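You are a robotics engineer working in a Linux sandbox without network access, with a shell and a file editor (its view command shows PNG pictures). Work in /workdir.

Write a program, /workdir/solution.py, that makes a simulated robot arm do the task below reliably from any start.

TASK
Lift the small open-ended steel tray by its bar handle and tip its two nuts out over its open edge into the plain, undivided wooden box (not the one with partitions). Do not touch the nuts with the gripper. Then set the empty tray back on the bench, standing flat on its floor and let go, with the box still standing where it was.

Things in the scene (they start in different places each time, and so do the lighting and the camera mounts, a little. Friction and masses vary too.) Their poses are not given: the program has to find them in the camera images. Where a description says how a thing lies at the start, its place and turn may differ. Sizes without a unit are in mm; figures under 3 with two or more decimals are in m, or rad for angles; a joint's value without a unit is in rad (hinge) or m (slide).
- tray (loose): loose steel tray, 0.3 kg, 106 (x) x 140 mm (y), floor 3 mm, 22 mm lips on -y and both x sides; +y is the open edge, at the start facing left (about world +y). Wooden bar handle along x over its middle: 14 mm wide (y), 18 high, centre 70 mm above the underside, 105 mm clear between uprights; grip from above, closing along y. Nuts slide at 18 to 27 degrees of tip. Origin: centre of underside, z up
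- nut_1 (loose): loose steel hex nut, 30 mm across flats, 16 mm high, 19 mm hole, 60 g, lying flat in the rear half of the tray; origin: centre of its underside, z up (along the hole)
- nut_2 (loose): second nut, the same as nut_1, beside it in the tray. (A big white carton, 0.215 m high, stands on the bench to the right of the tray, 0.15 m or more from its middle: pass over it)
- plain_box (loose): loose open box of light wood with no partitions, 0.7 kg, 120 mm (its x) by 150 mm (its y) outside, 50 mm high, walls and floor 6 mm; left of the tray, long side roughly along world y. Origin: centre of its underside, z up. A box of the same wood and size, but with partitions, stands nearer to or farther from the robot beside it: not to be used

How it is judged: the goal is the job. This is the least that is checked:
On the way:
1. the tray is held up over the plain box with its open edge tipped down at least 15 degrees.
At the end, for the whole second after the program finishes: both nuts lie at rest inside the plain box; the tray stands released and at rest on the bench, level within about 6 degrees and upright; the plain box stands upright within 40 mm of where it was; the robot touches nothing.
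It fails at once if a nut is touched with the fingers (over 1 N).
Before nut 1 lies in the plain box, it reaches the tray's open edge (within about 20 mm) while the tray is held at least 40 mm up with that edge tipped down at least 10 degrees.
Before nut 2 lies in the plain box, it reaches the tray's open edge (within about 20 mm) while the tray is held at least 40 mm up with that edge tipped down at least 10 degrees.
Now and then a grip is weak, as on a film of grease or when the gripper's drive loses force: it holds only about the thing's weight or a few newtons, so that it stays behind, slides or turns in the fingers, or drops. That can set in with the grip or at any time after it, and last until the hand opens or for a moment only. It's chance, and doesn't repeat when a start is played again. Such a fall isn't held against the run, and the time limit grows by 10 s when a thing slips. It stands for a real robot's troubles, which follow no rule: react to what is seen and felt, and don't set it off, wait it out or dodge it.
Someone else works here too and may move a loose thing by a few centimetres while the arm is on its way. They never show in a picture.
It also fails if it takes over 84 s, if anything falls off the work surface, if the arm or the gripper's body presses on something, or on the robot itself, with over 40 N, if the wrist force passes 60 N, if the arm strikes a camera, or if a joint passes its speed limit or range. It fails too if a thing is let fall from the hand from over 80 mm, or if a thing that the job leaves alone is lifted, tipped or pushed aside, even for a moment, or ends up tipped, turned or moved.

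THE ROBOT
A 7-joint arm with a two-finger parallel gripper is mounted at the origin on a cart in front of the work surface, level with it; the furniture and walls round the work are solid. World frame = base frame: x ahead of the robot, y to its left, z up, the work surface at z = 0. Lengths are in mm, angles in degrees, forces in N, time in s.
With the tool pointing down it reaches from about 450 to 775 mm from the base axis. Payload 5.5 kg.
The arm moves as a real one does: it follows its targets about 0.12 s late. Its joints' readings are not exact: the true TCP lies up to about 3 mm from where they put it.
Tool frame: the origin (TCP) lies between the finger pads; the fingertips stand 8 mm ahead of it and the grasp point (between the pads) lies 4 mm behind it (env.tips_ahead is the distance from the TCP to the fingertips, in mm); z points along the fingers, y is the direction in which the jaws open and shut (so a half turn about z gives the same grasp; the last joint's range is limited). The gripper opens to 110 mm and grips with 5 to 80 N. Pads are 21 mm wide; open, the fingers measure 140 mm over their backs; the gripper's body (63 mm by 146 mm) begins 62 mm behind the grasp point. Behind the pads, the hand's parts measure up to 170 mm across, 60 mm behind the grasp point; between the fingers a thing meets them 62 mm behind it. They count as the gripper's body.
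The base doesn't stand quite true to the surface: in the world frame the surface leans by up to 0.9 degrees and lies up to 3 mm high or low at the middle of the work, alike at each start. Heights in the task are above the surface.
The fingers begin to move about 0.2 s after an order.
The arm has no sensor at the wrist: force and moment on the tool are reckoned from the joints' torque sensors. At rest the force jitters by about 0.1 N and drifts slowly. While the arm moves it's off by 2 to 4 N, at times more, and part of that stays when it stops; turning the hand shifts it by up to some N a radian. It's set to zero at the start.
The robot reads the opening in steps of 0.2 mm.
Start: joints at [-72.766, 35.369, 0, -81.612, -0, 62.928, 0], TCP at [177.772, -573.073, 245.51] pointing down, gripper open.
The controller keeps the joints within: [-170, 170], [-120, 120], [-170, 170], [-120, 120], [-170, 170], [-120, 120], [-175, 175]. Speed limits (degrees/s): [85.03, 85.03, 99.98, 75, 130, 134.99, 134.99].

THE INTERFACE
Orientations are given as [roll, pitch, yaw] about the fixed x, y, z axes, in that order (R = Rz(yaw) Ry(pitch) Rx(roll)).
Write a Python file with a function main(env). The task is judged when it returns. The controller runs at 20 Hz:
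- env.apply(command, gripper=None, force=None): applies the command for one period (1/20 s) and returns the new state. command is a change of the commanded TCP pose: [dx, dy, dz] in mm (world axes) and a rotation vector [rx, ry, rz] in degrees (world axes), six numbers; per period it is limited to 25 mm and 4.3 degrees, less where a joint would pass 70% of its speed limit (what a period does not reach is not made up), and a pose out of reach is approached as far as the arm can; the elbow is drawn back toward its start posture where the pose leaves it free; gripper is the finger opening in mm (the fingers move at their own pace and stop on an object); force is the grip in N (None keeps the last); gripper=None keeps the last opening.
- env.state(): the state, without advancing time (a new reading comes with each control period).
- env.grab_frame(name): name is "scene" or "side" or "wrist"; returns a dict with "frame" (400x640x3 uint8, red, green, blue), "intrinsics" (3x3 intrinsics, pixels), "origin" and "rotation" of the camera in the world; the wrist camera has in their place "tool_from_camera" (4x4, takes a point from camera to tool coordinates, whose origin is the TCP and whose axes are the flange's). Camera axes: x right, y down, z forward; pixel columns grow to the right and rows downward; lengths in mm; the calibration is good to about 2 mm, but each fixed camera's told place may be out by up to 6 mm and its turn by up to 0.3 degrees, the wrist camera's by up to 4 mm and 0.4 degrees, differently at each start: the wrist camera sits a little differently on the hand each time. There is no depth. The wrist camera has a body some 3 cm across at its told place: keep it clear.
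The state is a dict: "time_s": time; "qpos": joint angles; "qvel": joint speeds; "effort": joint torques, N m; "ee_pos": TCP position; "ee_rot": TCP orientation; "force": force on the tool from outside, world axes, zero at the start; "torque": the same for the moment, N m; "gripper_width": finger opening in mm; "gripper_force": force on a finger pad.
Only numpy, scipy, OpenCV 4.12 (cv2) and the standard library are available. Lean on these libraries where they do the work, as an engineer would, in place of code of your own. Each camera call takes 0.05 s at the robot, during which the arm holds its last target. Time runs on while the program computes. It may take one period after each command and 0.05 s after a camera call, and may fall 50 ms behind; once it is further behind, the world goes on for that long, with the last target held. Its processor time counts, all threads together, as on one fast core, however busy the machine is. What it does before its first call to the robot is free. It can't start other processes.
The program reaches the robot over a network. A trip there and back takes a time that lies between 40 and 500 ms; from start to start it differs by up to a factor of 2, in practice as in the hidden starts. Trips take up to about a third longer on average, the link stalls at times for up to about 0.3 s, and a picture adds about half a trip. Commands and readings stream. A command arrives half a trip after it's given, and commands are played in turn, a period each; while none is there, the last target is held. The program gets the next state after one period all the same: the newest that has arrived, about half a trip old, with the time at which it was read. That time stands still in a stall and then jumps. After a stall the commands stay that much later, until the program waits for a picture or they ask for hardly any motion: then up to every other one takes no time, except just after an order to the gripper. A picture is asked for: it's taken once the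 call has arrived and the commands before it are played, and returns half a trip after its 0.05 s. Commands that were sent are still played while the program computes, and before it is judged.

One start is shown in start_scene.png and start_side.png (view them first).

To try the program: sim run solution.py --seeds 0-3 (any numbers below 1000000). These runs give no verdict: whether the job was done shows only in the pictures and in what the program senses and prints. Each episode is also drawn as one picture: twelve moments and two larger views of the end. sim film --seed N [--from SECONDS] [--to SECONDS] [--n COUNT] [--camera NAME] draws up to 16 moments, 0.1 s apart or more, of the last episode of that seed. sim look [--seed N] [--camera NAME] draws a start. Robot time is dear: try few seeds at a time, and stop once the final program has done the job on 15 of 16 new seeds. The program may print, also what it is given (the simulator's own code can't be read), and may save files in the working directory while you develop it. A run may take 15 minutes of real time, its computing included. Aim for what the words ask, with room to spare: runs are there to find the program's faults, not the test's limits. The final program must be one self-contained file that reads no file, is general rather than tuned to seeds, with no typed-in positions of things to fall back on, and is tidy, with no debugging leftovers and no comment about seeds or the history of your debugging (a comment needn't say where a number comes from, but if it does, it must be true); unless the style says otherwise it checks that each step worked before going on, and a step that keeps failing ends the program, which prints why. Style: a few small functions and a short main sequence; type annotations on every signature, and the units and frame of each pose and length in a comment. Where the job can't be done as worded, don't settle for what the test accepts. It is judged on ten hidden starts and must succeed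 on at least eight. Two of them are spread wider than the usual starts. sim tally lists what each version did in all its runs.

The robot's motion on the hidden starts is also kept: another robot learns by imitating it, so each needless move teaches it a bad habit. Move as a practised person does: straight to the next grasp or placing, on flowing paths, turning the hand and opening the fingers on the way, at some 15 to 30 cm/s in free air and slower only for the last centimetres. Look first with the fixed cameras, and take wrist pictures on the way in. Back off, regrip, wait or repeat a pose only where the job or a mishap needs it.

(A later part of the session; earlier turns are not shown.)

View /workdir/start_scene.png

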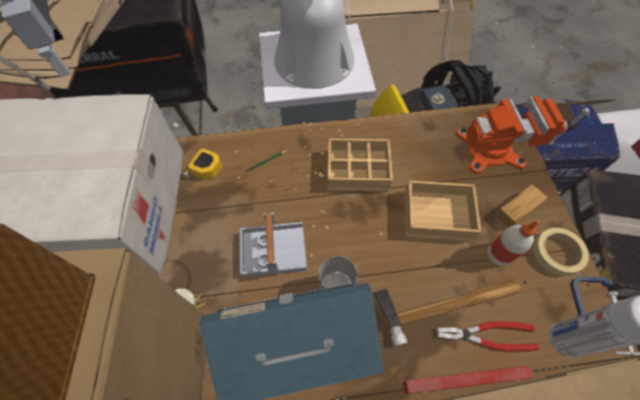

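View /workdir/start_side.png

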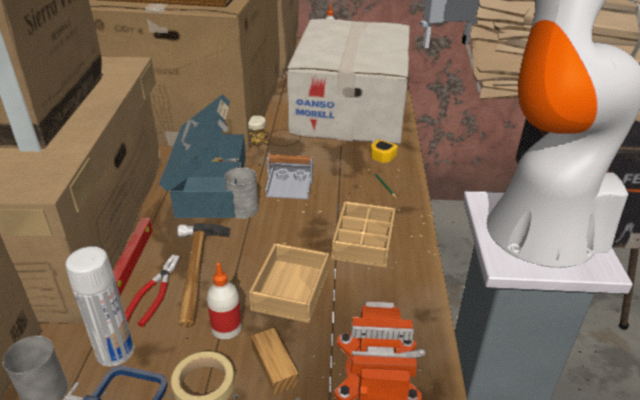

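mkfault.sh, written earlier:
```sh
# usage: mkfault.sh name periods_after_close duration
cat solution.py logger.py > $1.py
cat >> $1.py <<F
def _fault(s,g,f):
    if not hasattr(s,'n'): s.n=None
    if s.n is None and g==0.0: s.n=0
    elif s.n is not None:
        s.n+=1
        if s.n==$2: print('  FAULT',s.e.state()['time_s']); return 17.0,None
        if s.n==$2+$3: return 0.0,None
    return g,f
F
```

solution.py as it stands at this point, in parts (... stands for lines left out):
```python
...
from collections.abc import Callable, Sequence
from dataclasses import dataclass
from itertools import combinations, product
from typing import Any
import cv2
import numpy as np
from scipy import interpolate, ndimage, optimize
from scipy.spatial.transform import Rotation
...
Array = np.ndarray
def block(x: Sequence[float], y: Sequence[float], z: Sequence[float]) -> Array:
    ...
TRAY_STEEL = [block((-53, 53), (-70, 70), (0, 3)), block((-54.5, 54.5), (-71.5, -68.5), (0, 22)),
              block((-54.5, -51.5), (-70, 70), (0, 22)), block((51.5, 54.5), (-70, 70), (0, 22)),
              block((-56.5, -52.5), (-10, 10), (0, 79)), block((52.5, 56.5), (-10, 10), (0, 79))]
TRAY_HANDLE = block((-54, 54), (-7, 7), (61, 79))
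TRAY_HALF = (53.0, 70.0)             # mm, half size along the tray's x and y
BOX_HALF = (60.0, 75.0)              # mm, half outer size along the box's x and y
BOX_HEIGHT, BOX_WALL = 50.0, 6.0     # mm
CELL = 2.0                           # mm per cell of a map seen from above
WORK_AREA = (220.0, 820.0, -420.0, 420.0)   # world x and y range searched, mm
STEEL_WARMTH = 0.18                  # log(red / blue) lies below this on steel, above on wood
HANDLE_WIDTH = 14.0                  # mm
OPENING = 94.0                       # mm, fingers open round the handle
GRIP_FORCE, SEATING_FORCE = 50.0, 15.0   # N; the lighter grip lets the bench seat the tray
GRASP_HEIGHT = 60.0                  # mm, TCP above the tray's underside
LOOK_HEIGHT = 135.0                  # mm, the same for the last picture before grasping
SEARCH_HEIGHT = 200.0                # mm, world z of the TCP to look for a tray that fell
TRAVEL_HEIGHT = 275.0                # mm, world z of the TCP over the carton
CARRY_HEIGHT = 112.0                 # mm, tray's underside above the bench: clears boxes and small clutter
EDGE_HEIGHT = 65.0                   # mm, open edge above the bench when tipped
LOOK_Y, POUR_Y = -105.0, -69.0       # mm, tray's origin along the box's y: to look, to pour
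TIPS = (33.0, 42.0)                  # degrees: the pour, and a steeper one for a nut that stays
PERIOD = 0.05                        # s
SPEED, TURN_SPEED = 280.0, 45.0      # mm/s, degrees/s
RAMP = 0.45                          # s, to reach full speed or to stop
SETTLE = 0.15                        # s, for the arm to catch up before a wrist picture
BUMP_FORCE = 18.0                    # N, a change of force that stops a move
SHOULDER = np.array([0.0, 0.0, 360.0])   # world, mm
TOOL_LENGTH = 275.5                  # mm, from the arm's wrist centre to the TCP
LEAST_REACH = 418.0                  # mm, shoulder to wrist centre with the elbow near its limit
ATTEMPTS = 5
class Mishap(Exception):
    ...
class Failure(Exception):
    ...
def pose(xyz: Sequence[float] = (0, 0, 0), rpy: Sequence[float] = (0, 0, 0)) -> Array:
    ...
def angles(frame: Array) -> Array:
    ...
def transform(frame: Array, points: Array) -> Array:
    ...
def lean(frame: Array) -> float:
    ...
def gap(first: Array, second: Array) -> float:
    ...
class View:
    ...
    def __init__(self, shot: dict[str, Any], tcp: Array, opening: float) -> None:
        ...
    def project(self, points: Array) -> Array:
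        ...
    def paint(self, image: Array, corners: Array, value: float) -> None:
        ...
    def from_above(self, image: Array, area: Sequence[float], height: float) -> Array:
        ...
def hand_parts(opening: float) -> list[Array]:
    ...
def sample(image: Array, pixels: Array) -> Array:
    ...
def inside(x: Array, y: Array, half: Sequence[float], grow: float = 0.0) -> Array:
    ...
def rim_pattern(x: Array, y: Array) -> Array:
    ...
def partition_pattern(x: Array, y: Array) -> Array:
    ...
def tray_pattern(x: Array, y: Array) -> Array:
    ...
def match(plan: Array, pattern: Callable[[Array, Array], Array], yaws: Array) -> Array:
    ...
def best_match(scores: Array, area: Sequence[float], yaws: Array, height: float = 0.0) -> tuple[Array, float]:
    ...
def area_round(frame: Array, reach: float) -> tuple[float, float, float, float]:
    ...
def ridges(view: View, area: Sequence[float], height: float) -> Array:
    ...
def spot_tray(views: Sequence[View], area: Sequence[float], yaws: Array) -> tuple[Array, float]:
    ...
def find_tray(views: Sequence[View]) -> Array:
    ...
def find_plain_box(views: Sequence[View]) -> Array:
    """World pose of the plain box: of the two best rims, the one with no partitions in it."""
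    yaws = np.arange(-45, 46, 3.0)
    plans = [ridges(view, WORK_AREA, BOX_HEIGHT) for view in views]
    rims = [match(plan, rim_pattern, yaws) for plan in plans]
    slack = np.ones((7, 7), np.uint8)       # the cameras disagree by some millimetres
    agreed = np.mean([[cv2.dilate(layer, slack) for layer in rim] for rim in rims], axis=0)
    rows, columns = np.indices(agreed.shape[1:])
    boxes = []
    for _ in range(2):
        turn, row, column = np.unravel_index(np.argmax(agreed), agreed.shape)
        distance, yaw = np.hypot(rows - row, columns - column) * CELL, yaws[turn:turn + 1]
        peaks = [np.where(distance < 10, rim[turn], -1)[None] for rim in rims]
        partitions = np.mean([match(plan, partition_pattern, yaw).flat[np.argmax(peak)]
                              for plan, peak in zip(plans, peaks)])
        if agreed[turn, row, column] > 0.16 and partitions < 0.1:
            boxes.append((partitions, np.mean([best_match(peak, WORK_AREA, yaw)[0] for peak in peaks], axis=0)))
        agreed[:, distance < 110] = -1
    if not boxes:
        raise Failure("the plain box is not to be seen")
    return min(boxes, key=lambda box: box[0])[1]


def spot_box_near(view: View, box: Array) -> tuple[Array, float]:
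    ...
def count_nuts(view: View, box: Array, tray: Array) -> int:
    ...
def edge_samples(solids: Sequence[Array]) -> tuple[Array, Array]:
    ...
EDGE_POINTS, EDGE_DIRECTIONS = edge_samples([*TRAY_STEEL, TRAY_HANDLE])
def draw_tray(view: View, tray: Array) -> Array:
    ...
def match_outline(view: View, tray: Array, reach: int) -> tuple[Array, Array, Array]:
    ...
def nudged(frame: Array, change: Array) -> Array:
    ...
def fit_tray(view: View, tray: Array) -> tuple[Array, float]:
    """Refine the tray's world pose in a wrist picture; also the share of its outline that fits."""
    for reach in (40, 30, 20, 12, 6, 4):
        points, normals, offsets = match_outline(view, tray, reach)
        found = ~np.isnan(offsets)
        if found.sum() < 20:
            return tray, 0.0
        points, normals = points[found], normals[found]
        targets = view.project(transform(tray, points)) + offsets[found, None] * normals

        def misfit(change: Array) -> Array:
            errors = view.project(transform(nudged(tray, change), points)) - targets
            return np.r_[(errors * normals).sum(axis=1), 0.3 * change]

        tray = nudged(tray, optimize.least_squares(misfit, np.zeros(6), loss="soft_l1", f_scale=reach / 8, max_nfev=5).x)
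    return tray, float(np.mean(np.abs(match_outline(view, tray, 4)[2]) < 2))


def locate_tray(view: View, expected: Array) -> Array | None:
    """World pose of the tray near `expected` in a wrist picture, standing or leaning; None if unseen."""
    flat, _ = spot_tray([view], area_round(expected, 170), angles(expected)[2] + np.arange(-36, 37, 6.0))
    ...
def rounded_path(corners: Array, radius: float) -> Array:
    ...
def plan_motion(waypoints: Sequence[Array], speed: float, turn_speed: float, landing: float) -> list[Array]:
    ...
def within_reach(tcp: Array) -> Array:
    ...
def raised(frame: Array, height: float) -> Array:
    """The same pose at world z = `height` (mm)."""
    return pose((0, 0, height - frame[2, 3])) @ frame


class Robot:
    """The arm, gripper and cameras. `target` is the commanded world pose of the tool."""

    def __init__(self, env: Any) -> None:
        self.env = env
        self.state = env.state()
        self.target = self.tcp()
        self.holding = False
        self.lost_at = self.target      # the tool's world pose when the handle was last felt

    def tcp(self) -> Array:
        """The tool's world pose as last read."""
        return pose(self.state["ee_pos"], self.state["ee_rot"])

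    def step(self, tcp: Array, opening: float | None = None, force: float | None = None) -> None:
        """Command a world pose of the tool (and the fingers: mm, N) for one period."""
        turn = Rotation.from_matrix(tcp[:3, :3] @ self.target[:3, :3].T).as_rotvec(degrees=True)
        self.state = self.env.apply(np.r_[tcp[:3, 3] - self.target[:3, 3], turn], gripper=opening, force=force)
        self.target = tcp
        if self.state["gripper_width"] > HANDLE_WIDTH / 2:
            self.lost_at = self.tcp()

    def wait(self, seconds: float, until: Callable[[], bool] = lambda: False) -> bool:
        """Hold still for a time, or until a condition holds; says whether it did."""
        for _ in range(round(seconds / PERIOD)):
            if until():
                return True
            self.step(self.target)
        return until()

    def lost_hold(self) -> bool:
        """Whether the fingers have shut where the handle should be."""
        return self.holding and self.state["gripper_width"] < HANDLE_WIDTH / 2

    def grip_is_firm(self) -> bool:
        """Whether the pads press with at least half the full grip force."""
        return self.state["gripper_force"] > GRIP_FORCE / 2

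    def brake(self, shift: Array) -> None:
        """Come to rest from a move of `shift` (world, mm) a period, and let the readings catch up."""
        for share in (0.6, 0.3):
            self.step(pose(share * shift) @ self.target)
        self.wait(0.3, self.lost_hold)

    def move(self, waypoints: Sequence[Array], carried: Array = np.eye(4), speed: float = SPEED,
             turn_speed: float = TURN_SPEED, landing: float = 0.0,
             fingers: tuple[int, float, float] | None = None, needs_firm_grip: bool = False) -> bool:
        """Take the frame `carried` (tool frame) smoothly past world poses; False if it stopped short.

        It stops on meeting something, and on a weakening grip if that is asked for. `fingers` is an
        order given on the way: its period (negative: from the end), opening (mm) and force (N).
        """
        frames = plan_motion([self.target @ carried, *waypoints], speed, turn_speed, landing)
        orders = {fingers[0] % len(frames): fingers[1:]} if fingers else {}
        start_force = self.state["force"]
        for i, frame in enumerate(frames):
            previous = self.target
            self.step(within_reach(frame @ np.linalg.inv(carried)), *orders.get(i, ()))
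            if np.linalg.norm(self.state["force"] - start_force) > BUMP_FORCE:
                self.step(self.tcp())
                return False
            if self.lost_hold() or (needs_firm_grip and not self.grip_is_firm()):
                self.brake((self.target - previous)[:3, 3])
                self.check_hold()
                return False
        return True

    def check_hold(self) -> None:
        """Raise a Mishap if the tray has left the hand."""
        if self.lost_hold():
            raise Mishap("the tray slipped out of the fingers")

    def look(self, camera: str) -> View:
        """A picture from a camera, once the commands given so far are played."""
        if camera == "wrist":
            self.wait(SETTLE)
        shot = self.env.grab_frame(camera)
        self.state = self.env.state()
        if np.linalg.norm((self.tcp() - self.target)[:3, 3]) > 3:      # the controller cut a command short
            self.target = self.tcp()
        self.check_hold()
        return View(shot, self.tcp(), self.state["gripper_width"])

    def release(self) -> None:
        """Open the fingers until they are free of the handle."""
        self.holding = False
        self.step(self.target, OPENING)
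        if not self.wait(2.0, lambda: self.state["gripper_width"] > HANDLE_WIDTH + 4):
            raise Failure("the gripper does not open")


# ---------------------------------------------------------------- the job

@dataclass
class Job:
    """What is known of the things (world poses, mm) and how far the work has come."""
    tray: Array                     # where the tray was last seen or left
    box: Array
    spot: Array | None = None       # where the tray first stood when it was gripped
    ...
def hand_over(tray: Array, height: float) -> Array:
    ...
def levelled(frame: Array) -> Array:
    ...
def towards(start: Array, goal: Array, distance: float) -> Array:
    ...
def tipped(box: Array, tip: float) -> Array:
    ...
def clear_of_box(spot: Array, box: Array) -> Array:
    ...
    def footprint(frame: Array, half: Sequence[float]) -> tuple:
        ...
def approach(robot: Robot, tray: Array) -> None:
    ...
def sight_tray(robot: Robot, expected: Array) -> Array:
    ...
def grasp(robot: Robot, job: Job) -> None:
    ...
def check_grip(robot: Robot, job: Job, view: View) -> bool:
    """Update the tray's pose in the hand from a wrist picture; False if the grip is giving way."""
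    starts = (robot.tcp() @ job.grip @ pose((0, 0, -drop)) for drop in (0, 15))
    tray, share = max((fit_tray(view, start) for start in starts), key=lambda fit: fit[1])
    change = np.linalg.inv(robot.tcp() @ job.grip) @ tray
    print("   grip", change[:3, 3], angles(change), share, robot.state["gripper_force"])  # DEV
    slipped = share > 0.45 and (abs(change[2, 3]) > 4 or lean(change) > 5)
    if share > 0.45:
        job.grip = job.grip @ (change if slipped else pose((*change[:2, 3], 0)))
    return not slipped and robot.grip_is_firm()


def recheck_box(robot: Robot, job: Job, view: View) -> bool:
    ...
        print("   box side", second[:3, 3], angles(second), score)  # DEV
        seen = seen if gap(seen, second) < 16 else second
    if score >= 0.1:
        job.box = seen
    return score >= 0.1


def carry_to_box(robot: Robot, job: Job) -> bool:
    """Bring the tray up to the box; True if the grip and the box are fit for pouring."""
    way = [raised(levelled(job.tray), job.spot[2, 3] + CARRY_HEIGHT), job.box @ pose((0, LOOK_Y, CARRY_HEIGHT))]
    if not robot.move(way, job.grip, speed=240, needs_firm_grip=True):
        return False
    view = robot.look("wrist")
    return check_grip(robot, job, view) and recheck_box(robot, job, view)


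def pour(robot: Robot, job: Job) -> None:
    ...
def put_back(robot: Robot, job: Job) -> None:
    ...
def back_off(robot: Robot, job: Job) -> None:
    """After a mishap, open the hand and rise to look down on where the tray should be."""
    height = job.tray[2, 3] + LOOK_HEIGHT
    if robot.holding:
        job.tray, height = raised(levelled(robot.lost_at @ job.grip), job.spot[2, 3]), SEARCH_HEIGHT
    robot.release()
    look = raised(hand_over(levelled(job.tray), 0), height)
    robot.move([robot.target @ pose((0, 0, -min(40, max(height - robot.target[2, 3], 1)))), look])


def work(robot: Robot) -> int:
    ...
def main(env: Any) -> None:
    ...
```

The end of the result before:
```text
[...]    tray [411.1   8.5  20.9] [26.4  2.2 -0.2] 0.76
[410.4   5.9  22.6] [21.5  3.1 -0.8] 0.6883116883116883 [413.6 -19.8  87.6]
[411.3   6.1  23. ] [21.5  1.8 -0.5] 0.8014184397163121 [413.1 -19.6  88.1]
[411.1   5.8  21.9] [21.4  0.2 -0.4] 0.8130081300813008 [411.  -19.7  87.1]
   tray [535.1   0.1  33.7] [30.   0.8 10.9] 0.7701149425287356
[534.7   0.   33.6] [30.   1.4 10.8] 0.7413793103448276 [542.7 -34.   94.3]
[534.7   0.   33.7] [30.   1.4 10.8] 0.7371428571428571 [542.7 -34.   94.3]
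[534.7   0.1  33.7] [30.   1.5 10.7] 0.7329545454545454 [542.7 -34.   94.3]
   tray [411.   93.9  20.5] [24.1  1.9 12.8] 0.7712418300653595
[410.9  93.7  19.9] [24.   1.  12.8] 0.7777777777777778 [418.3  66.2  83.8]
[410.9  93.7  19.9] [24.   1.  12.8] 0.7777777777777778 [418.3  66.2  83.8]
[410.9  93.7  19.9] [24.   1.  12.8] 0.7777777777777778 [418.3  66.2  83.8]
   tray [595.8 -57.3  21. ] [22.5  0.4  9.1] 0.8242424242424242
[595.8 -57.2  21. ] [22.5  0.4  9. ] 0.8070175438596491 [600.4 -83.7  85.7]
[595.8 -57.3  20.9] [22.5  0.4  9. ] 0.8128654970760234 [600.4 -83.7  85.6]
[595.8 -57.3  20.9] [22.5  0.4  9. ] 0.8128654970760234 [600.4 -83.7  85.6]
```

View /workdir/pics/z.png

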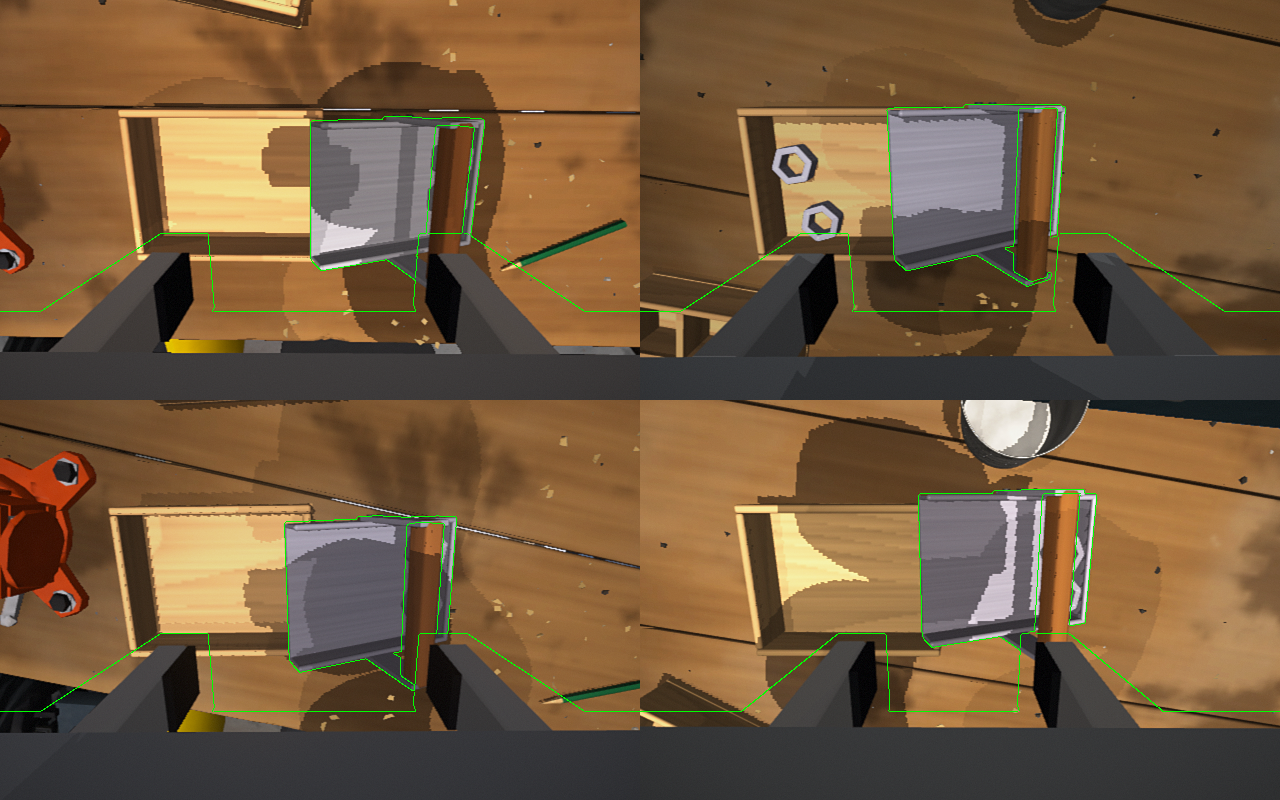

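```bash
cd /workdir; python3 - <<'E'
src=open('solution.py').read()
def rep(a,b):
    global src
    assert src.count(a)==1,a
    src=src.replace(a,b)
def between(a,b,new):
    global src
    i=src.index(a); j=src.index(b,i); src=src[:i]+new+src[j:]
between('    slipped = share > 0.45','def carry_to_box','''    if share < 0.45:
        return robot.grip_is_firm()
    shifted = abs(change[2, 3]) > 4 or lean(change) > 4     # less than this is the camera's own error
    job.grip = job.grip @ (change if shifted else pose((*change[:2, 3], 0)))
    return change[2, 3] > -4 and lean(change) < 7 and robot.grip_is_firm()


def recheck_box(robot: Robot, job: Job, view: View) -> bool:
    """Update the box's pose just before pouring, as it may have been moved; False if unseen."""
    seen, score = spot_box_near(view, job.box)
    print("   box", job.box[:3, 3], angles(job.box), seen[:3, 3], angles(seen), score)  # DEV
    if score < (0.08 if gap(seen, job.box) < 16 else 0.17):
        places, scores = zip(*(spot_box_near(robot.look(camera), job.box) for camera in ("scene", "side")))
        print("   box fixed", [p[:2, 3] for p in places], scores)  # DEV
        if max(scores) < 0.12:
            return False
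        seen = levelled(np.mean(places, axis=0)) if gap(*places) < 30 else places[np.argmax(scores)]
    job.box = seen
    return True


''')
rep('boxes.append((partitions, np.mean([best_match(peak, WORK_AREA, yaw)[0] for peak in peaks], axis=0)))','''places = [best_match(peak, WORK_AREA, yaw)[0] for peak in peaks]
            boxes.append((partitions, np.mean(places, axis=0)))''')
rep('''        tray = nudged(tray, optimize.least_squares(misfit, np.zeros(6), loss="soft_l1", f_scale=reach / 8, max_nfev=5).x)
''','''        fit = optimize.least_squares(misfit, np.zeros(6), loss="soft_l1", f_scale=reach / 8, max_nfev=5)
        tray = nudged(tray, fit.x)
''')
rep('''        def misfit(change: Array) -> Array:
''','''        def misfit(change: Array) -> Array:
            """Pixels off the seen outline after `change` (see `nudged`), and a little damping."""
''')
rep("# where the tray first stood when it was gripped","# where the tray stood when it was first gripped")
src=src.replace('self.lost_at','self.last_held').replace('robot.lost_at','robot.last_held')
open('full.py','w').write(src)
open('solution.py','w').write(''.join(l for l in src.splitlines(True) if '# DEV' not in l))
E
sed -i 's/solution.py logger/full.py logger/' mkfault.sh
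cat full.py logger.py > fd.py; cat >> fd.py <<'E'
_sb=spot_box_near; _c=[0]
def spot_box_near(v,b):
    _c[0]+=1; r=_sb(v,b); print('true',r[0][:2,3]); return (r[0],0.0) if _c[0]==1 else r
_lt=locate_tray; _d=[0]
def locate_tray(v,e):
    _d[0]+=1; return None if _d[0]==1 else _lt(v,e)
E
sim run fd.py --seeds 0; cat solution.py; awk 'length>120' solution.py
```

```text
seed 0: ran (21.24 s, 0.83 s of it while the program computed)
  peaks (forces smoothed over 0.04 s; joint_speed as a share of its limit): {'wrist_N': 5.92, 'joint_speed': 0.42}
  printed:
      shot scene 0.28
      shot side 0.66
      shot wrist 5.38
      shot scene 6.45
      shot side 6.83
      shot wrist 7.95
       tray [520.4 -79.1  -2.6] [ 0.1  1.5 10.6] 0.9400749063670412
      shot wrist 11.88
       grip [-0.6 -0.7  1.7] [0.1 0.9 0.1] 0.7441860465116279 49.974820017814636
    true [616. 110.]
       box [610.  120.   -2.6] [  0.   0. -12.] [616.  110.   -2.6] [  0.   0. -12.] 0.0
      shot scene 12.38
    true [610. 114.]
      shot side 12.78
    true [610. 126.]
       box fixed [array([610., 114.]), array([610., 126.])] (0.22598832845687866, 0.25093796849250793)
      shot wrist 15.4
       grip [-0.2  0.8  1.6] [0.7 0.8 0. ] 0.797752808988764 50.002673864364624
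       nut areas [584. 624.]
      shot wrist 19.76
       tray [521.4 -79.2  -2.3] [-0.   1.  10.5] 0.9578947368421052
    Done: 2 nuts seen in the box; the tray stands on the bench.
    data/run_1799214585915077906.pkl
seed 0 drawn, picture: /workdir/pics/film_24_0.png
1 run
"""Tip the two nuts out of the steel tray into the plain box and put the tray back.

Lengths are in mm, angles in degrees, forces in N. A pose is a 4x4 matrix that takes
points from a thing's own frame to the world (base) frame, unless it is said otherwise.
"""
from collections.abc import Callable, Sequence
from dataclasses import dataclass
from itertools import combinations, product
from typing import Any

import cv2
import numpy as np
from scipy import interpolate, ndimage, optimize
from scipy.spatial.transform import Rotation

cv2.setNumThreads(1)
Array = np.ndarray


def block(x: Sequence[float], y: Sequence[float], z: Sequence[float]) -> Array:
    """The 8 corners of a cuboid with these extents (mm, in its owner's frame)."""
    return np.array(list(product(x, y, z)), float)


# Tray frame, mm: floor, three lips and two uprights; the wooden handle.
TRAY_STEEL = [block((-53, 53), (-70, 70), (0, 3)), block((-54.5, 54.5), (-71.5, -68.5), (0, 22)),
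              block((-54.5, -51.5), (-70, 70), (0, 22)), block((51.5, 54.5), (-70, 70), (0, 22)),
              block((-56.5, -52.5), (-10, 10), (0, 79)), block((52.5, 56.5), (-10, 10), (0, 79))]
TRAY_HANDLE = block((-54, 54), (-7, 7), (61, 79))
TRAY_HALF = (53.0, 70.0)             # mm, half size along the tray's x and y
BOX_HALF = (60.0, 75.0)              # mm, half outer size along the box's x and y
BOX_HEIGHT, BOX_WALL = 50.0, 6.0     # mm

CELL = 2.0                           # mm per cell of a map seen from above
WORK_AREA = (220.0, 820.0, -420.0, 420.0)   # world x and y range searched, mm
STEEL_WARMTH = 0.18                  # log(red / blue) lies below this on steel, above on wood

HANDLE_WIDTH = 14.0                  # mm
OPENING = 94.0                       # mm, fingers open round the handle
GRIP_FORCE, SEATING_FORCE = 50.0, 15.0   # N; the lighter grip lets the bench seat the tray
GRASP_HEIGHT = 60.0                  # mm, TCP above the tray's underside
LOOK_HEIGHT = 135.0                  # mm, the same for the last picture before grasping
SEARCH_HEIGHT = 200.0                # mm, world z of the TCP to look for a tray that fell
TRAVEL_HEIGHT = 275.0                # mm, world z of the TCP over the carton
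CARRY_HEIGHT = 112.0                 # mm, tray's underside above the bench: clears boxes and small clutter
EDGE_HEIGHT = 65.0                   # mm, open edge above the bench when tipped
LOOK_Y, POUR_Y = -105.0, -69.0       # mm, tray's origin along the box's y: to look, to pour
TIPS = (33.0, 42.0)                  # degrees: the pour, and a steeper one for a nut that stays

PERIOD = 0.05                        # s
SPEED, TURN_SPEED = 280.0, 45.0      # mm/s, degrees/s
RAMP = 0.45                          # s, to reach full speed or to stop
SETTLE = 0.15                        # s, for the arm to catch up before a wrist picture
BUMP_FORCE = 18.0                    # N, a change of force that stops a move
SHOULDER = np.array([0.0, 0.0, 360.0])   # world, mm
TOOL_LENGTH = 275.5                  # mm, from the arm's wrist centre to the TCP
LEAST_REACH = 418.0                  # mm, shoulder to wrist centre with the elbow near its limit
ATTEMPTS = 5


class Mishap(Exception):
    """A step went wrong in a way that a fresh look and a new grasp can put right."""


class Failure(Exception):
    """The job cannot go on."""


# ---------------------------------------------------------------- geometry

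def pose(xyz: Sequence[float] = (0, 0, 0), rpy: Sequence[float] = (0, 0, 0)) -> Array:
    """Pose from a position (mm) and roll, pitch, yaw (degrees)."""
    result = np.eye(4)
    result[:3, :3] = Rotation.from_euler("xyz", rpy, degrees=True).as_matrix()
    result[:3, 3] = xyz
    return result


def angles(frame: Array) -> Array:
    """Roll, pitch and yaw of a pose, degrees."""
    return Rotation.from_matrix(frame[:3, :3]).as_euler("xyz", degrees=True)


def transform(frame: Array, points: Array) -> Array:
    """Points (n x 3, mm) given in `frame`, expressed in that frame's parent."""
    return points @ frame[:3, :3].T + frame[:3, 3]


def lean(frame: Array) -> float:
    """Angle between a pose's z axis and the vertical, degrees."""
    return float(np.degrees(np.arccos(np.clip(frame[2, 2], -1, 1))))


def gap(first: Array, second: Array) -> float:
    """Horizontal distance between two poses, mm."""
    return float(np.linalg.norm(first[:2, 3] - second[:2, 3]))


# ---------------------------------------------------------------- pictures

class View:
    """A calibrated picture, sorted into steel (+1), not steel (-1) and hidden by the hand (0)."""

    def __init__(self, shot: dict[str, Any], tcp: Array, opening: float) -> None:
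        """`tcp` is the tool's world pose and `opening` the fingers' (mm) as it was taken."""
        on_wrist = "tool_from_camera" in shot
        camera = tcp @ shot["tool_from_camera"] if on_wrist else pose(shot["origin"], shot["rotation"])
        self.matrix = shot["intrinsics"] @ np.linalg.inv(camera)[:3]    # world mm to pixels
        self.log = np.log(cv2.GaussianBlur(shot["frame"].astype(np.float32), (0, 0), 0.7) + 4)
        self.clear = np.ones(self.log.shape[:2], np.float32)
        if on_wrist:
            for part in hand_parts(opening):
                self.paint(self.clear, transform(tcp, part), 0)
        warmth = self.log[..., 0] - self.log[..., 2]
        self.steel = np.clip((STEEL_WARMTH - warmth) / 0.12, -1, 1) * self.clear

    def project(self, points: Array) -> Array:
        """Pixels (n x 2) of world points (n x 3, mm)."""
        pixels = points @ self.matrix[:, :3].T + self.matrix[:, 3]
        return pixels[:, :2] / pixels[:, 2:]

    def paint(self, image: Array, corners: Array, value: float) -> None:
        """Fill the outline of a convex solid, given by its world corners (mm)."""
        hull = cv2.convexHull(np.round(self.project(corners) * 16).astype(np.int32))
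        cv2.fillConvexPoly(image, hull, value, shift=4)

    def from_above(self, image: Array, area: Sequence[float], height: float) -> Array:
        """`image` laid on the plane z = `height` over a world area (mm); rows along x, columns along y."""
        world_from_cell = np.array([[0, CELL, area[0]], [CELL, 0, area[2]], [0, 0, height], [0, 0, 1]])
        size = (int((area[3] - area[2]) / CELL), int((area[1] - area[0]) / CELL))
        return cv2.warpPerspective(image, self.matrix @ world_from_cell, size,
                                   flags=cv2.INTER_LINEAR | cv2.WARP_INVERSE_MAP)


def hand_parts(opening: float) -> list[Array]:
    """Convex solids (tool frame, mm) round the gripper's body and fingers, with a margin."""
    inner = opening / 2 - 5
    finger = np.vstack([block((-16, 16), (inner, inner + 19), (12, 12)),
                        block((-19, 19), (inner, inner + 27), (-70, -70))])
    return [block((-30, 30), (-90, 90), (-70, -66)), finger, finger * (1, -1, 1)]


def sample(image: Array, pixels: Array) -> Array:
    """Interpolated values at pixels (... x 2, column then row); zero outside the image."""
    return ndimage.map_coordinates(image, [pixels[..., 1], pixels[..., 0]], order=1)


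# ---------------------------------------------------------------- finding things on the bench

def inside(x: Array, y: Array, half: Sequence[float], grow: float = 0.0) -> Array:
    """1 within a centred rectangle of this half size, grown by `grow`, else 0 (mm, soft edge)."""
    depth = np.minimum(half[0] - np.abs(x), half[1] - np.abs(y)) + grow
    return np.clip(depth / CELL + 0.5, 0, 1)


def rim_pattern(x: Array, y: Array) -> Array:
    """The top of a box's walls, at x, y in the box frame (mm)."""
    return inside(x, y, BOX_HALF) - inside(x, y, BOX_HALF, -BOX_WALL)


def partition_pattern(x: Array, y: Array) -> Array:
    """The top of the other box's partitions, at x, y in the box frame (mm)."""
    return np.maximum(inside(x, y, (2.5, 60)), inside(x, np.abs(y) - 23.5, (45, 2.5)))


def tray_pattern(x: Array, y: Array) -> Array:
    """Steel within the tray's outline and none round it, at x, y in the tray frame (mm)."""
    return 2 * inside(x, y, TRAY_HALF) - inside(x, y, TRAY_HALF, 20)


def match(plan: Array, pattern: Callable[[Array, Array], Array], yaws: Array) -> Array:
    """How well `pattern` fits a map at each world yaw (degrees), row and column."""
    x, y = np.mgrid[-57:58, -57:58].astype(np.float32) * CELL
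    scores = []
    for yaw in np.radians(yaws):
        kernel = pattern(x * np.cos(yaw) + y * np.sin(yaw), y * np.cos(yaw) - x * np.sin(yaw))
        kernel = (kernel / np.abs(kernel).sum()).astype(np.float32)
        scores.append(cv2.filter2D(plan, -1, kernel, borderType=cv2.BORDER_CONSTANT))
    return np.array(scores)


def best_match(scores: Array, area: Sequence[float], yaws: Array, height: float = 0.0) -> tuple[Array, float]:
    """World pose, standing at z = `height` (mm), and score of the highest match."""
    turn, row, column = np.unravel_index(np.argmax(scores), scores.shape)
    found = pose((area[0] + row * CELL, area[2] + column * CELL, height), (0, 0, yaws[turn]))
    return found, float(scores[turn, row, column])


def area_round(frame: Array, reach: float) -> tuple[float, float, float, float]:
    """World x and y range (mm) within `reach` of a pose."""
    x, y = frame[:2, 3]
    return x - reach, x + reach, y - reach, y + reach


def ridges(view: View, area: Sequence[float], height: float) -> Array:
    """Map of narrow bright strips of wood at z = `height` (mm), as strong in shadow as in light."""
    plan = view.from_above(view.log[..., 1:].mean(axis=2), area, height)
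    wood = view.from_above((view.steel < 0).astype(np.float32), area, height)
    slope = np.array(np.gradient(plan)) * (cv2.erode(wood, np.ones((3, 3))) > 0.99)
    slope /= np.hypot(*slope) + 0.06
    return -(np.gradient(slope[0], axis=0) + np.gradient(slope[1], axis=1))


def spot_tray(views: Sequence[View], area: Sequence[float], yaws: Array) -> tuple[Array, float]:
    """Rough world pose of the tray, taken to stand flat, and its score (up to 1)."""
    plan = np.mean([view.from_above(view.steel, area, 12) for view in views], axis=0)
    return best_match(match(plan, tray_pattern, yaws), area, yaws)


def find_tray(views: Sequence[View]) -> Array:
    """Rough world pose of the tray from the fixed cameras."""
    tray, score = spot_tray(views, WORK_AREA, np.arange(-48, 49, 6.0))
    if score < 0.35:
        raise Failure("the tray is not to be seen")
    return tray


def find_plain_box(views: Sequence[View]) -> Array:
    """World pose of the plain box: of the two best rims, the one with no partitions in it."""
    yaws = np.arange(-45, 46, 3.0)
    plans = [ridges(view, WORK_AREA, BOX_HEIGHT) for view in views]
    rims = [match(plan, rim_pattern, yaws) for plan in plans]
    slack = np.ones((7, 7), np.uint8)       # the cameras disagree by some millimetres
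    agreed = np.mean([[cv2.dilate(layer, slack) for layer in rim] for rim in rims], axis=0)
    rows, columns = np.indices(agreed.shape[1:])
    boxes = []
    for _ in range(2):
        turn, row, column = np.unravel_index(np.argmax(agreed), agreed.shape)
        distance, yaw = np.hypot(rows - row, columns - column) * CELL, yaws[turn:turn + 1]
        peaks = [np.where(distance < 10, rim[turn], -1)[None] for rim in rims]
        partitions = np.mean([match(plan, partition_pattern, yaw).flat[np.argmax(peak)]
                              for plan, peak in zip(plans, peaks)])
        if agreed[turn, row, column] > 0.16 and partitions < 0.1:
            places = [best_match(peak, WORK_AREA, yaw)[0] for peak in peaks]
            boxes.append((partitions, np.mean(places, axis=0)))
        agreed[:, distance < 110] = -1
    if not boxes:
        raise Failure("the plain box is not to be seen")
    return min(boxes, key=lambda box: box[0])[1]


def spot_box_near(view: View, box: Array) -> tuple[Array, float]:
    """World pose and score of the best rim within 56 mm and 21 degrees of where the box was."""
    area, yaws = area_round(box, 160), angles(box)[2] + np.arange(-21, 22, 1.5)
    plan = ridges(view, area, box[2, 3] + BOX_HEIGHT)
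    scores = match(plan, rim_pattern, yaws)[:, 52:-51, 52:-51]
    return best_match(scores, area_round(box, 56), yaws, box[2, 3])


def count_nuts(view: View, box: Array, tray: Array) -> int:
    """Nuts seen in the box: the patches of steel there that are not the tray (world poses)."""
    steel = (view.steel > 0) & (cv2.dilate(draw_tray(view, tray), np.ones((7, 7), np.uint8)) < 0)
    area = area_round(box, 100)
    plan = view.from_above(steel.astype(np.float32), area, box[2, 3] + 16)
    x, y = np.indices(plan.shape) * CELL - 100
    yaw = np.radians(angles(box)[2])
    plan *= inside(x * np.cos(yaw) + y * np.sin(yaw), y * np.cos(yaw) - x * np.sin(yaw), BOX_HALF)
    areas = cv2.connectedComponentsWithStats((plan > 0.5).astype(np.uint8))[2][1:, cv2.CC_STAT_AREA] * CELL ** 2
    return int(np.sum(areas > 100) + np.sum(areas > 870))      # mm^2: part of a nut; two that touch


# ---------------------------------------------------------------- the tray's pose in full

def edge_samples(solids: Sequence[Array]) -> tuple[Array, Array]:
    """Points about 6 mm apart on the cuboids' edges, and the edges' directions (owner's frame)."""
    points, directions = [], []
    for a, b in (pair for solid in solids for pair in combinations(solid, 2)):
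        count = int(np.linalg.norm(b - a) / 6)
        if np.count_nonzero(b - a) == 1 and count > 1:
            points += [a + (b - a) * (i + 0.5) / count for i in range(count)]
            directions += [(b - a) / np.linalg.norm(b - a)] * count
    return np.array(points), np.array(directions)


EDGE_POINTS, EDGE_DIRECTIONS = edge_samples([*TRAY_STEEL, TRAY_HANDLE])


def draw_tray(view: View, tray: Array) -> Array:
    """What `view.steel` would be with the tray at this world pose and nothing else of steel."""
< truncated lines 308-382 >
...:i + 2] - corners[i])
        pieces.append(interpolate.BPoly(controls[:, None], [0, 1])(np.linspace(0, 1, 20)))
    knots = np.vstack([*pieces, corners[-1:]])
    return interpolate.make_interp_spline(np.arange(len(knots)), knots, k=1)(np.linspace(0, len(knots) - 1, 600))


def plan_motion(waypoints: Sequence[Array], speed: float, turn_speed: float, landing: float) -> list[Array]:
    """World poses, one a period, from rest to rest; slower over the last `landing` mm."""
    turns = Rotation.from_matrix([w[:3, :3] @ waypoints[0][:3, :3].T for w in waypoints]).as_rotvec(degrees=True)
    path = rounded_path(np.hstack([[w[:3, 3] for w in waypoints], turns]), 55.0)
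    shifts, swings = (np.linalg.norm(np.diff(part, axis=0), axis=1) for part in (path[:, :3], path[:, 3:]))
    to_go = np.cumsum(shifts[::-1])[::-1]
    speeds = np.where(to_go < landing, 60.0, speed)
    times = np.r_[0, np.cumsum(np.hypot(shifts / speeds, swings / turn_speed) + 1e-9)]
    ticks = np.linspace(0, times[-1], int(np.ceil(times[-1] / PERIOD)) + 1)
    travelled = np.r_[0, np.cumsum(np.hypot(shifts, swings) + 1e-9)]
    ramp = np.hanning(round(RAMP / PERIOD) + 3)[1:-1]
    pace = np.convolve(np.diff(np.interp(ticks, times, travelled)), ramp / ramp.sum())
    poses = []
    for point in interpolate.make_interp_spline(travelled, path, k=1)(np.cumsum(pace)):
        frame = pose(point[:3])
        frame[:3, :3] = Rotation.from_rotvec(point[3:], degrees=True).as_matrix() @ waypoints[0][:3, :3]
        poses.append(frame)
    return poses


def within_reach(tcp: Array) -> Array:
    """The tool's world pose, moved outward if it would fold the elbow too far."""
    wrist = tcp[:3, 3] - TOOL_LENGTH * tcp[:3, 2] - SHOULDER
    radius = np.hypot(*wrist[:2])
    short = max(np.sqrt(max(LEAST_REACH ** 2 - wrist[2] ** 2, 0)) - radius, 0)
    return pose((*(wrist[:2] / radius * short), 0)) @ tcp


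def raised(frame: Array, height: float) -> Array:
    """The same pose at world z = `height` (mm)."""
    return pose((0, 0, height - frame[2, 3])) @ frame


class Robot:
    """The arm, gripper and cameras. `target` is the commanded world pose of the tool."""

    def __init__(self, env: Any) -> None:
        self.env = env
        self.state = env.state()
        self.target = self.tcp()
        self.holding = False
        self.last_held = self.target      # the tool's world pose when the handle was last felt

    def tcp(self) -> Array:
        """The tool's world pose as last read."""
        return pose(self.state["ee_pos"], self.state["ee_rot"])

    def step(self, tcp: Array, opening: float | None = None, force: float | None = None) -> None:
        """Command a world pose of the tool (and the fingers: mm, N) for one period."""
        turn = Rotation.from_matrix(tcp[:3, :3] @ self.target[:3, :3].T).as_rotvec(degrees=True)
        self.state = self.env.apply(np.r_[tcp[:3, 3] - self.target[:3, 3], turn], gripper=opening, force=force)
        self.target = tcp
        if self.state["gripper_width"] > HANDLE_WIDTH / 2:
            self.last_held = self.tcp()

    def wait(self, seconds: float, until: Callable[[], bool] = lambda: False) -> bool:
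        """Hold still for a time, or until a condition holds; says whether it did."""
        for _ in range(round(seconds / PERIOD)):
            if until():
                return True
            self.step(self.target)
        return until()

    def lost_hold(self) -> bool:
        """Whether the fingers have shut where the handle should be."""
        return self.holding and self.state["gripper_width"] < HANDLE_WIDTH / 2

    def grip_is_firm(self) -> bool:
        """Whether the pads press with at least half the full grip force."""
        return self.state["gripper_force"] > GRIP_FORCE / 2

    def brake(self, shift: Array) -> None:
        """Come to rest from a move of `shift` (world, mm) a period, and let the readings catch up."""
        for share in (0.6, 0.3):
            self.step(pose(share * shift) @ self.target)
        self.wait(0.3, self.lost_hold)

    def move(self, waypoints: Sequence[Array], carried: Array = np.eye(4), speed: float = SPEED,
             turn_speed: float = TURN_SPEED, landing: float = 0.0,
             fingers: tuple[int, float, float] | None = None, needs_firm_grip: bool = False) -> bool:
        """Take the frame `carried` (tool frame) smoothly past world poses; False if it stopped short.

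        It stops on meeting something, and on a weakening grip if that is asked for. `fingers` is an
        order given on the way: its period (negative: from the end), opening (mm) and force (N).
        """
        frames = plan_motion([self.target @ carried, *waypoints], speed, turn_speed, landing)
        orders = {fingers[0] % len(frames): fingers[1:]} if fingers else {}
        start_force = self.state["force"]
        for i, frame in enumerate(frames):
            previous = self.target
            self.step(within_reach(frame @ np.linalg.inv(carried)), *orders.get(i, ()))
            if np.linalg.norm(self.state["force"] - start_force) > BUMP_FORCE:
                self.step(self.tcp())
                return False
            if self.lost_hold() or (needs_firm_grip and not self.grip_is_firm()):
                self.brake((self.target - previous)[:3, 3])
                self.check_hold()
                return False
        return True

    def check_hold(self) -> None:
        """Raise a Mishap if the tray has left the hand."""
        if self.lost_hold():
            raise Mishap("the tray slipped out of the fingers")

    def look(self, camera: str) -> View:
        """A picture from a camera, once the commands given so far are played."""
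        if camera == "wrist":
            self.wait(SETTLE)
        shot = self.env.grab_frame(camera)
        self.state = self.env.state()
        if np.linalg.norm((self.tcp() - self.target)[:3, 3]) > 3:      # the controller cut a command short
            self.target = self.tcp()
        self.check_hold()
        return View(shot, self.tcp(), self.state["gripper_width"])

    def release(self) -> None:
        """Open the fingers until they are free of the handle."""
        self.holding = False
        self.step(self.target, OPENING)
        if not self.wait(2.0, lambda: self.state["gripper_width"] > HANDLE_WIDTH + 4):
            raise Failure("the gripper does not open")


# ---------------------------------------------------------------- the job

@dataclass
class Job:
    """What is known of the things (world poses, mm) and how far the work has come."""
    tray: Array                     # where the tray was last seen or left
    box: Array
    spot: Array | None = None       # where the tray stood when it was first gripped
    grip: Array | None = None       # the tray in the tool frame
    nuts: int | None = None         # seen in the box after pouring


def hand_over(tray: Array, height: float) -> Array:
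    """World pose of the tool `height` mm over the tray's underside, jaws across the handle."""
    return tray @ pose((0, 0, height), (180, 0, 180))


def levelled(frame: Array) -> Array:
    """The same place and heading, without lean."""
    return pose(frame[:3, 3], (0, 0, angles(frame)[2]))


def towards(start: Array, goal: Array, distance: float) -> Array:
    """The pose `start`, moved horizontally `distance` mm towards `goal`."""
    return pose((goal - start)[:3, 3] * (1, 1, 0) * distance / (gap(start, goal) + 1e-6)) @ start


def tipped(box: Array, tip: float) -> Array:
    """World pose of the tray over the box's near wall, its open edge `tip` degrees down."""
    return box @ pose((0, POUR_Y, EDGE_HEIGHT + TRAY_HALF[1] * np.sin(np.radians(tip))), (-tip, 0, 0))


def clear_of_box(spot: Array, box: Array) -> Array:
    """The tray's place on the bench (world pose), shifted if the box has come to stand on it."""
    def footprint(frame: Array, half: Sequence[float]) -> tuple:
        return tuple(frame[:2, 3]), (2 * half[0] + 8, 2 * half[1] + 8), angles(frame)[2]

    while cv2.rotatedRectangleIntersection(footprint(spot, TRAY_HALF), footprint(box, BOX_HALF))[0]:
        spot = pose((0, -4, 0)) @ spot
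    return spot


def approach(robot: Robot, tray: Array) -> None:
    """Go over the carton and down to where the wrist camera sees the whole tray."""
    look = hand_over(tray, LOOK_HEIGHT)
    start, over = raised(robot.target, TRAVEL_HEIGHT), raised(look, TRAVEL_HEIGHT - 15)
    if not robot.move([towards(start, over, 80), towards(over, start, 30), look], fingers=(0, OPENING, GRIP_FORCE)):
        raise Failure("the arm met something on its way to the tray")


def sight_tray(robot: Robot, expected: Array) -> Array:
    """World pose of the tray under the hand; the fixed cameras help if it is not there."""
    tray = locate_tray(robot.look("wrist"), expected)
    if tray is None:
        robot.move([raised(robot.target, SEARCH_HEIGHT)])
        expected = find_tray([robot.look("scene"), robot.look("side")])
        robot.move([hand_over(expected, SEARCH_HEIGHT)])
        tray = locate_tray(robot.look("wrist"), expected)
    if tray is None or lean(tray) > 50:
        raise Failure("the tray is not to be seen with its handle up")
    return levelled(tray) if lean(tray) < 4 else tray


def grasp(robot: Robot, job: Job) -> None:
    """Grip the middle of the handle."""
    way_in = [hand_over(job.tray, GRASP_HEIGHT + 45), hand_over(job.tray, GRASP_HEIGHT)]
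    if not robot.move(way_in, speed=170, landing=8, fingers=(-5, 0.0, GRIP_FORCE)):
        raise Mishap("the fingers met something on the way to the handle")
    robot.wait(1.5, lambda: robot.state["gripper_width"] < HANDLE_WIDTH + 2)
    if not robot.wait(0.2, robot.grip_is_firm) or abs(robot.state["gripper_width"] - HANDLE_WIDTH) > 3:
        raise Mishap("the fingers have no firm hold of the handle")
    robot.holding = True
    job.grip = np.linalg.inv(robot.target) @ job.tray
    if job.spot is None:
        job.spot, job.box = job.tray, raised(job.box, job.tray[2, 3])


def check_grip(robot: Robot, job: Job, view: View) -> bool:
    """Update the tray's pose in the hand from a wrist picture; False if the grip is giving way."""
    starts = (robot.tcp() @ job.grip @ pose((0, 0, -drop)) for drop in (0, 15))
    tray, share = max((fit_tray(view, start) for start in starts), key=lambda fit: fit[1])
    change = np.linalg.inv(robot.tcp() @ job.grip) @ tray
    if share < 0.45:
        return robot.grip_is_firm()
    shifted = abs(change[2, 3]) > 4 or lean(change) > 4     # less than this is the camera's own error
    job.grip = job.grip @ (change if shifted else pose((*change[:2, 3], 0)))
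    return change[2, 3] > -4 and lean(change) < 7 and robot.grip_is_firm()


def recheck_box(robot: Robot, job: Job, view: View) -> bool:
    """Update the box's pose just before pouring, as it may have been moved; False if unseen."""
    seen, score = spot_box_near(view, job.box)
    if score < (0.08 if gap(seen, job.box) < 16 else 0.17):
        places, scores = zip(*(spot_box_near(robot.look(camera), job.box) for camera in ("scene", "side")))
        if max(scores) < 0.12:
            return False
        seen = levelled(np.mean(places, axis=0)) if gap(*places) < 30 else places[np.argmax(scores)]
    job.box = seen
    return True


def carry_to_box(robot: Robot, job: Job) -> bool:
    """Bring the tray up to the box; True if the grip and the box are fit for pouring."""
    way = [raised(levelled(job.tray), job.spot[2, 3] + CARRY_HEIGHT), job.box @ pose((0, LOOK_Y, CARRY_HEIGHT))]
    if not robot.move(way, job.grip, speed=240, needs_firm_grip=True):
        return False
    view = robot.look("wrist")
    return check_grip(robot, job, view) and recheck_box(robot, job, view)


def pour(robot: Robot, job: Job) -> None:
    """Tip the tray until both nuts are seen in the box; `job.nuts` stays None if it did not tip."""
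    way_in = [raised(tipped(job.box, 14), job.box[2, 3] + CARRY_HEIGHT - 7)]
    for tip in TIPS:
        if not robot.move([*way_in, tipped(job.box, tip)], job.grip, speed=150, turn_speed=28):
            return
        robot.wait(0.3)
        view = robot.look("wrist")
        firm = check_grip(robot, job, view)
        nuts = count_nuts(view, job.box, robot.tcp() @ job.grip)
        if nuts >= 2 or (firm and tip == TIPS[-1]):
            job.nuts = nuts
        if nuts >= 2 or not firm:
            return
        way_in = []


def put_back(robot: Robot, job: Job) -> None:
    """Level the tray, stand it on the bench where it was, let go and lift the hand clear."""
    spot, tray = clear_of_box(job.spot, job.box), robot.target @ job.grip
    height = spot[2, 3] + CARRY_HEIGHT
    way = [raised(levelled(towards(tray, spot, min(70, gap(tray, spot) / 2))), height), raised(spot, height), spot]
    if job.nuts is None and gap(tray, job.tray) < 15 and tray[2, 3] < height - 15:
        way = [job.tray]        # the lift was broken off: straight back down
    robot.move(way, job.grip, turn_speed=35, landing=14, fingers=(-12, 0.0, SEATING_FORCE))
    if (robot.target @ job.grip)[2, 3] > way[-1][2, 3] + 40:
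        raise Failure("something is in the tray's way to the bench")
    robot.release()
    job.tray = way[-1]
    robot.move([hand_over(job.tray, LOOK_HEIGHT)])


def back_off(robot: Robot, job: Job) -> None:
    """After a mishap, open the hand and rise to look down on where the tray should be."""
    height = job.tray[2, 3] + LOOK_HEIGHT
    if robot.holding:
        job.tray, height = raised(levelled(robot.last_held @ job.grip), job.spot[2, 3]), SEARCH_HEIGHT
    robot.release()
    look = raised(hand_over(levelled(job.tray), 0), height)
    robot.move([robot.target @ pose((0, 0, -min(40, max(height - robot.target[2, 3], 1)))), look])


def work(robot: Robot) -> int:
    """Do the job, starting afresh from a look after each mishap; returns the nuts seen in the box."""
    views = [robot.look("scene"), robot.look("side")]
    job = Job(find_tray(views), find_plain_box(views))
    approach(robot, job.tray)
    job.tray = sight_tray(robot, job.tray)
    for _ in range(ATTEMPTS):
        try:
            grasp(robot, job)
            if job.nuts is None and carry_to_box(robot, job):
                pour(robot, job)
            put_back(robot, job)
        except Mishap as mishap:
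            print(f"Mishap: {mishap}.")
            back_off(robot, job)
        job.tray = sight_tray(robot, job.tray)
        if job.nuts is not None and lean(job.tray) < 4 and job.tray[2, 3] < job.spot[2, 3] + 12:
            return job.nuts
    raise Failure(f"the tray was not emptied and put back in {ATTEMPTS} attempts")


def main(env: Any) -> None:
    """Run the job and say how it ended."""
    try:
        nuts = work(Robot(env))
        print(f"{'Done' if nuts >= 2 else 'Not done'}: {nuts} nuts seen in the box; the tray stands on the bench.")
    except Failure as failure:
        print(f"Stopped: {failure}.")
```

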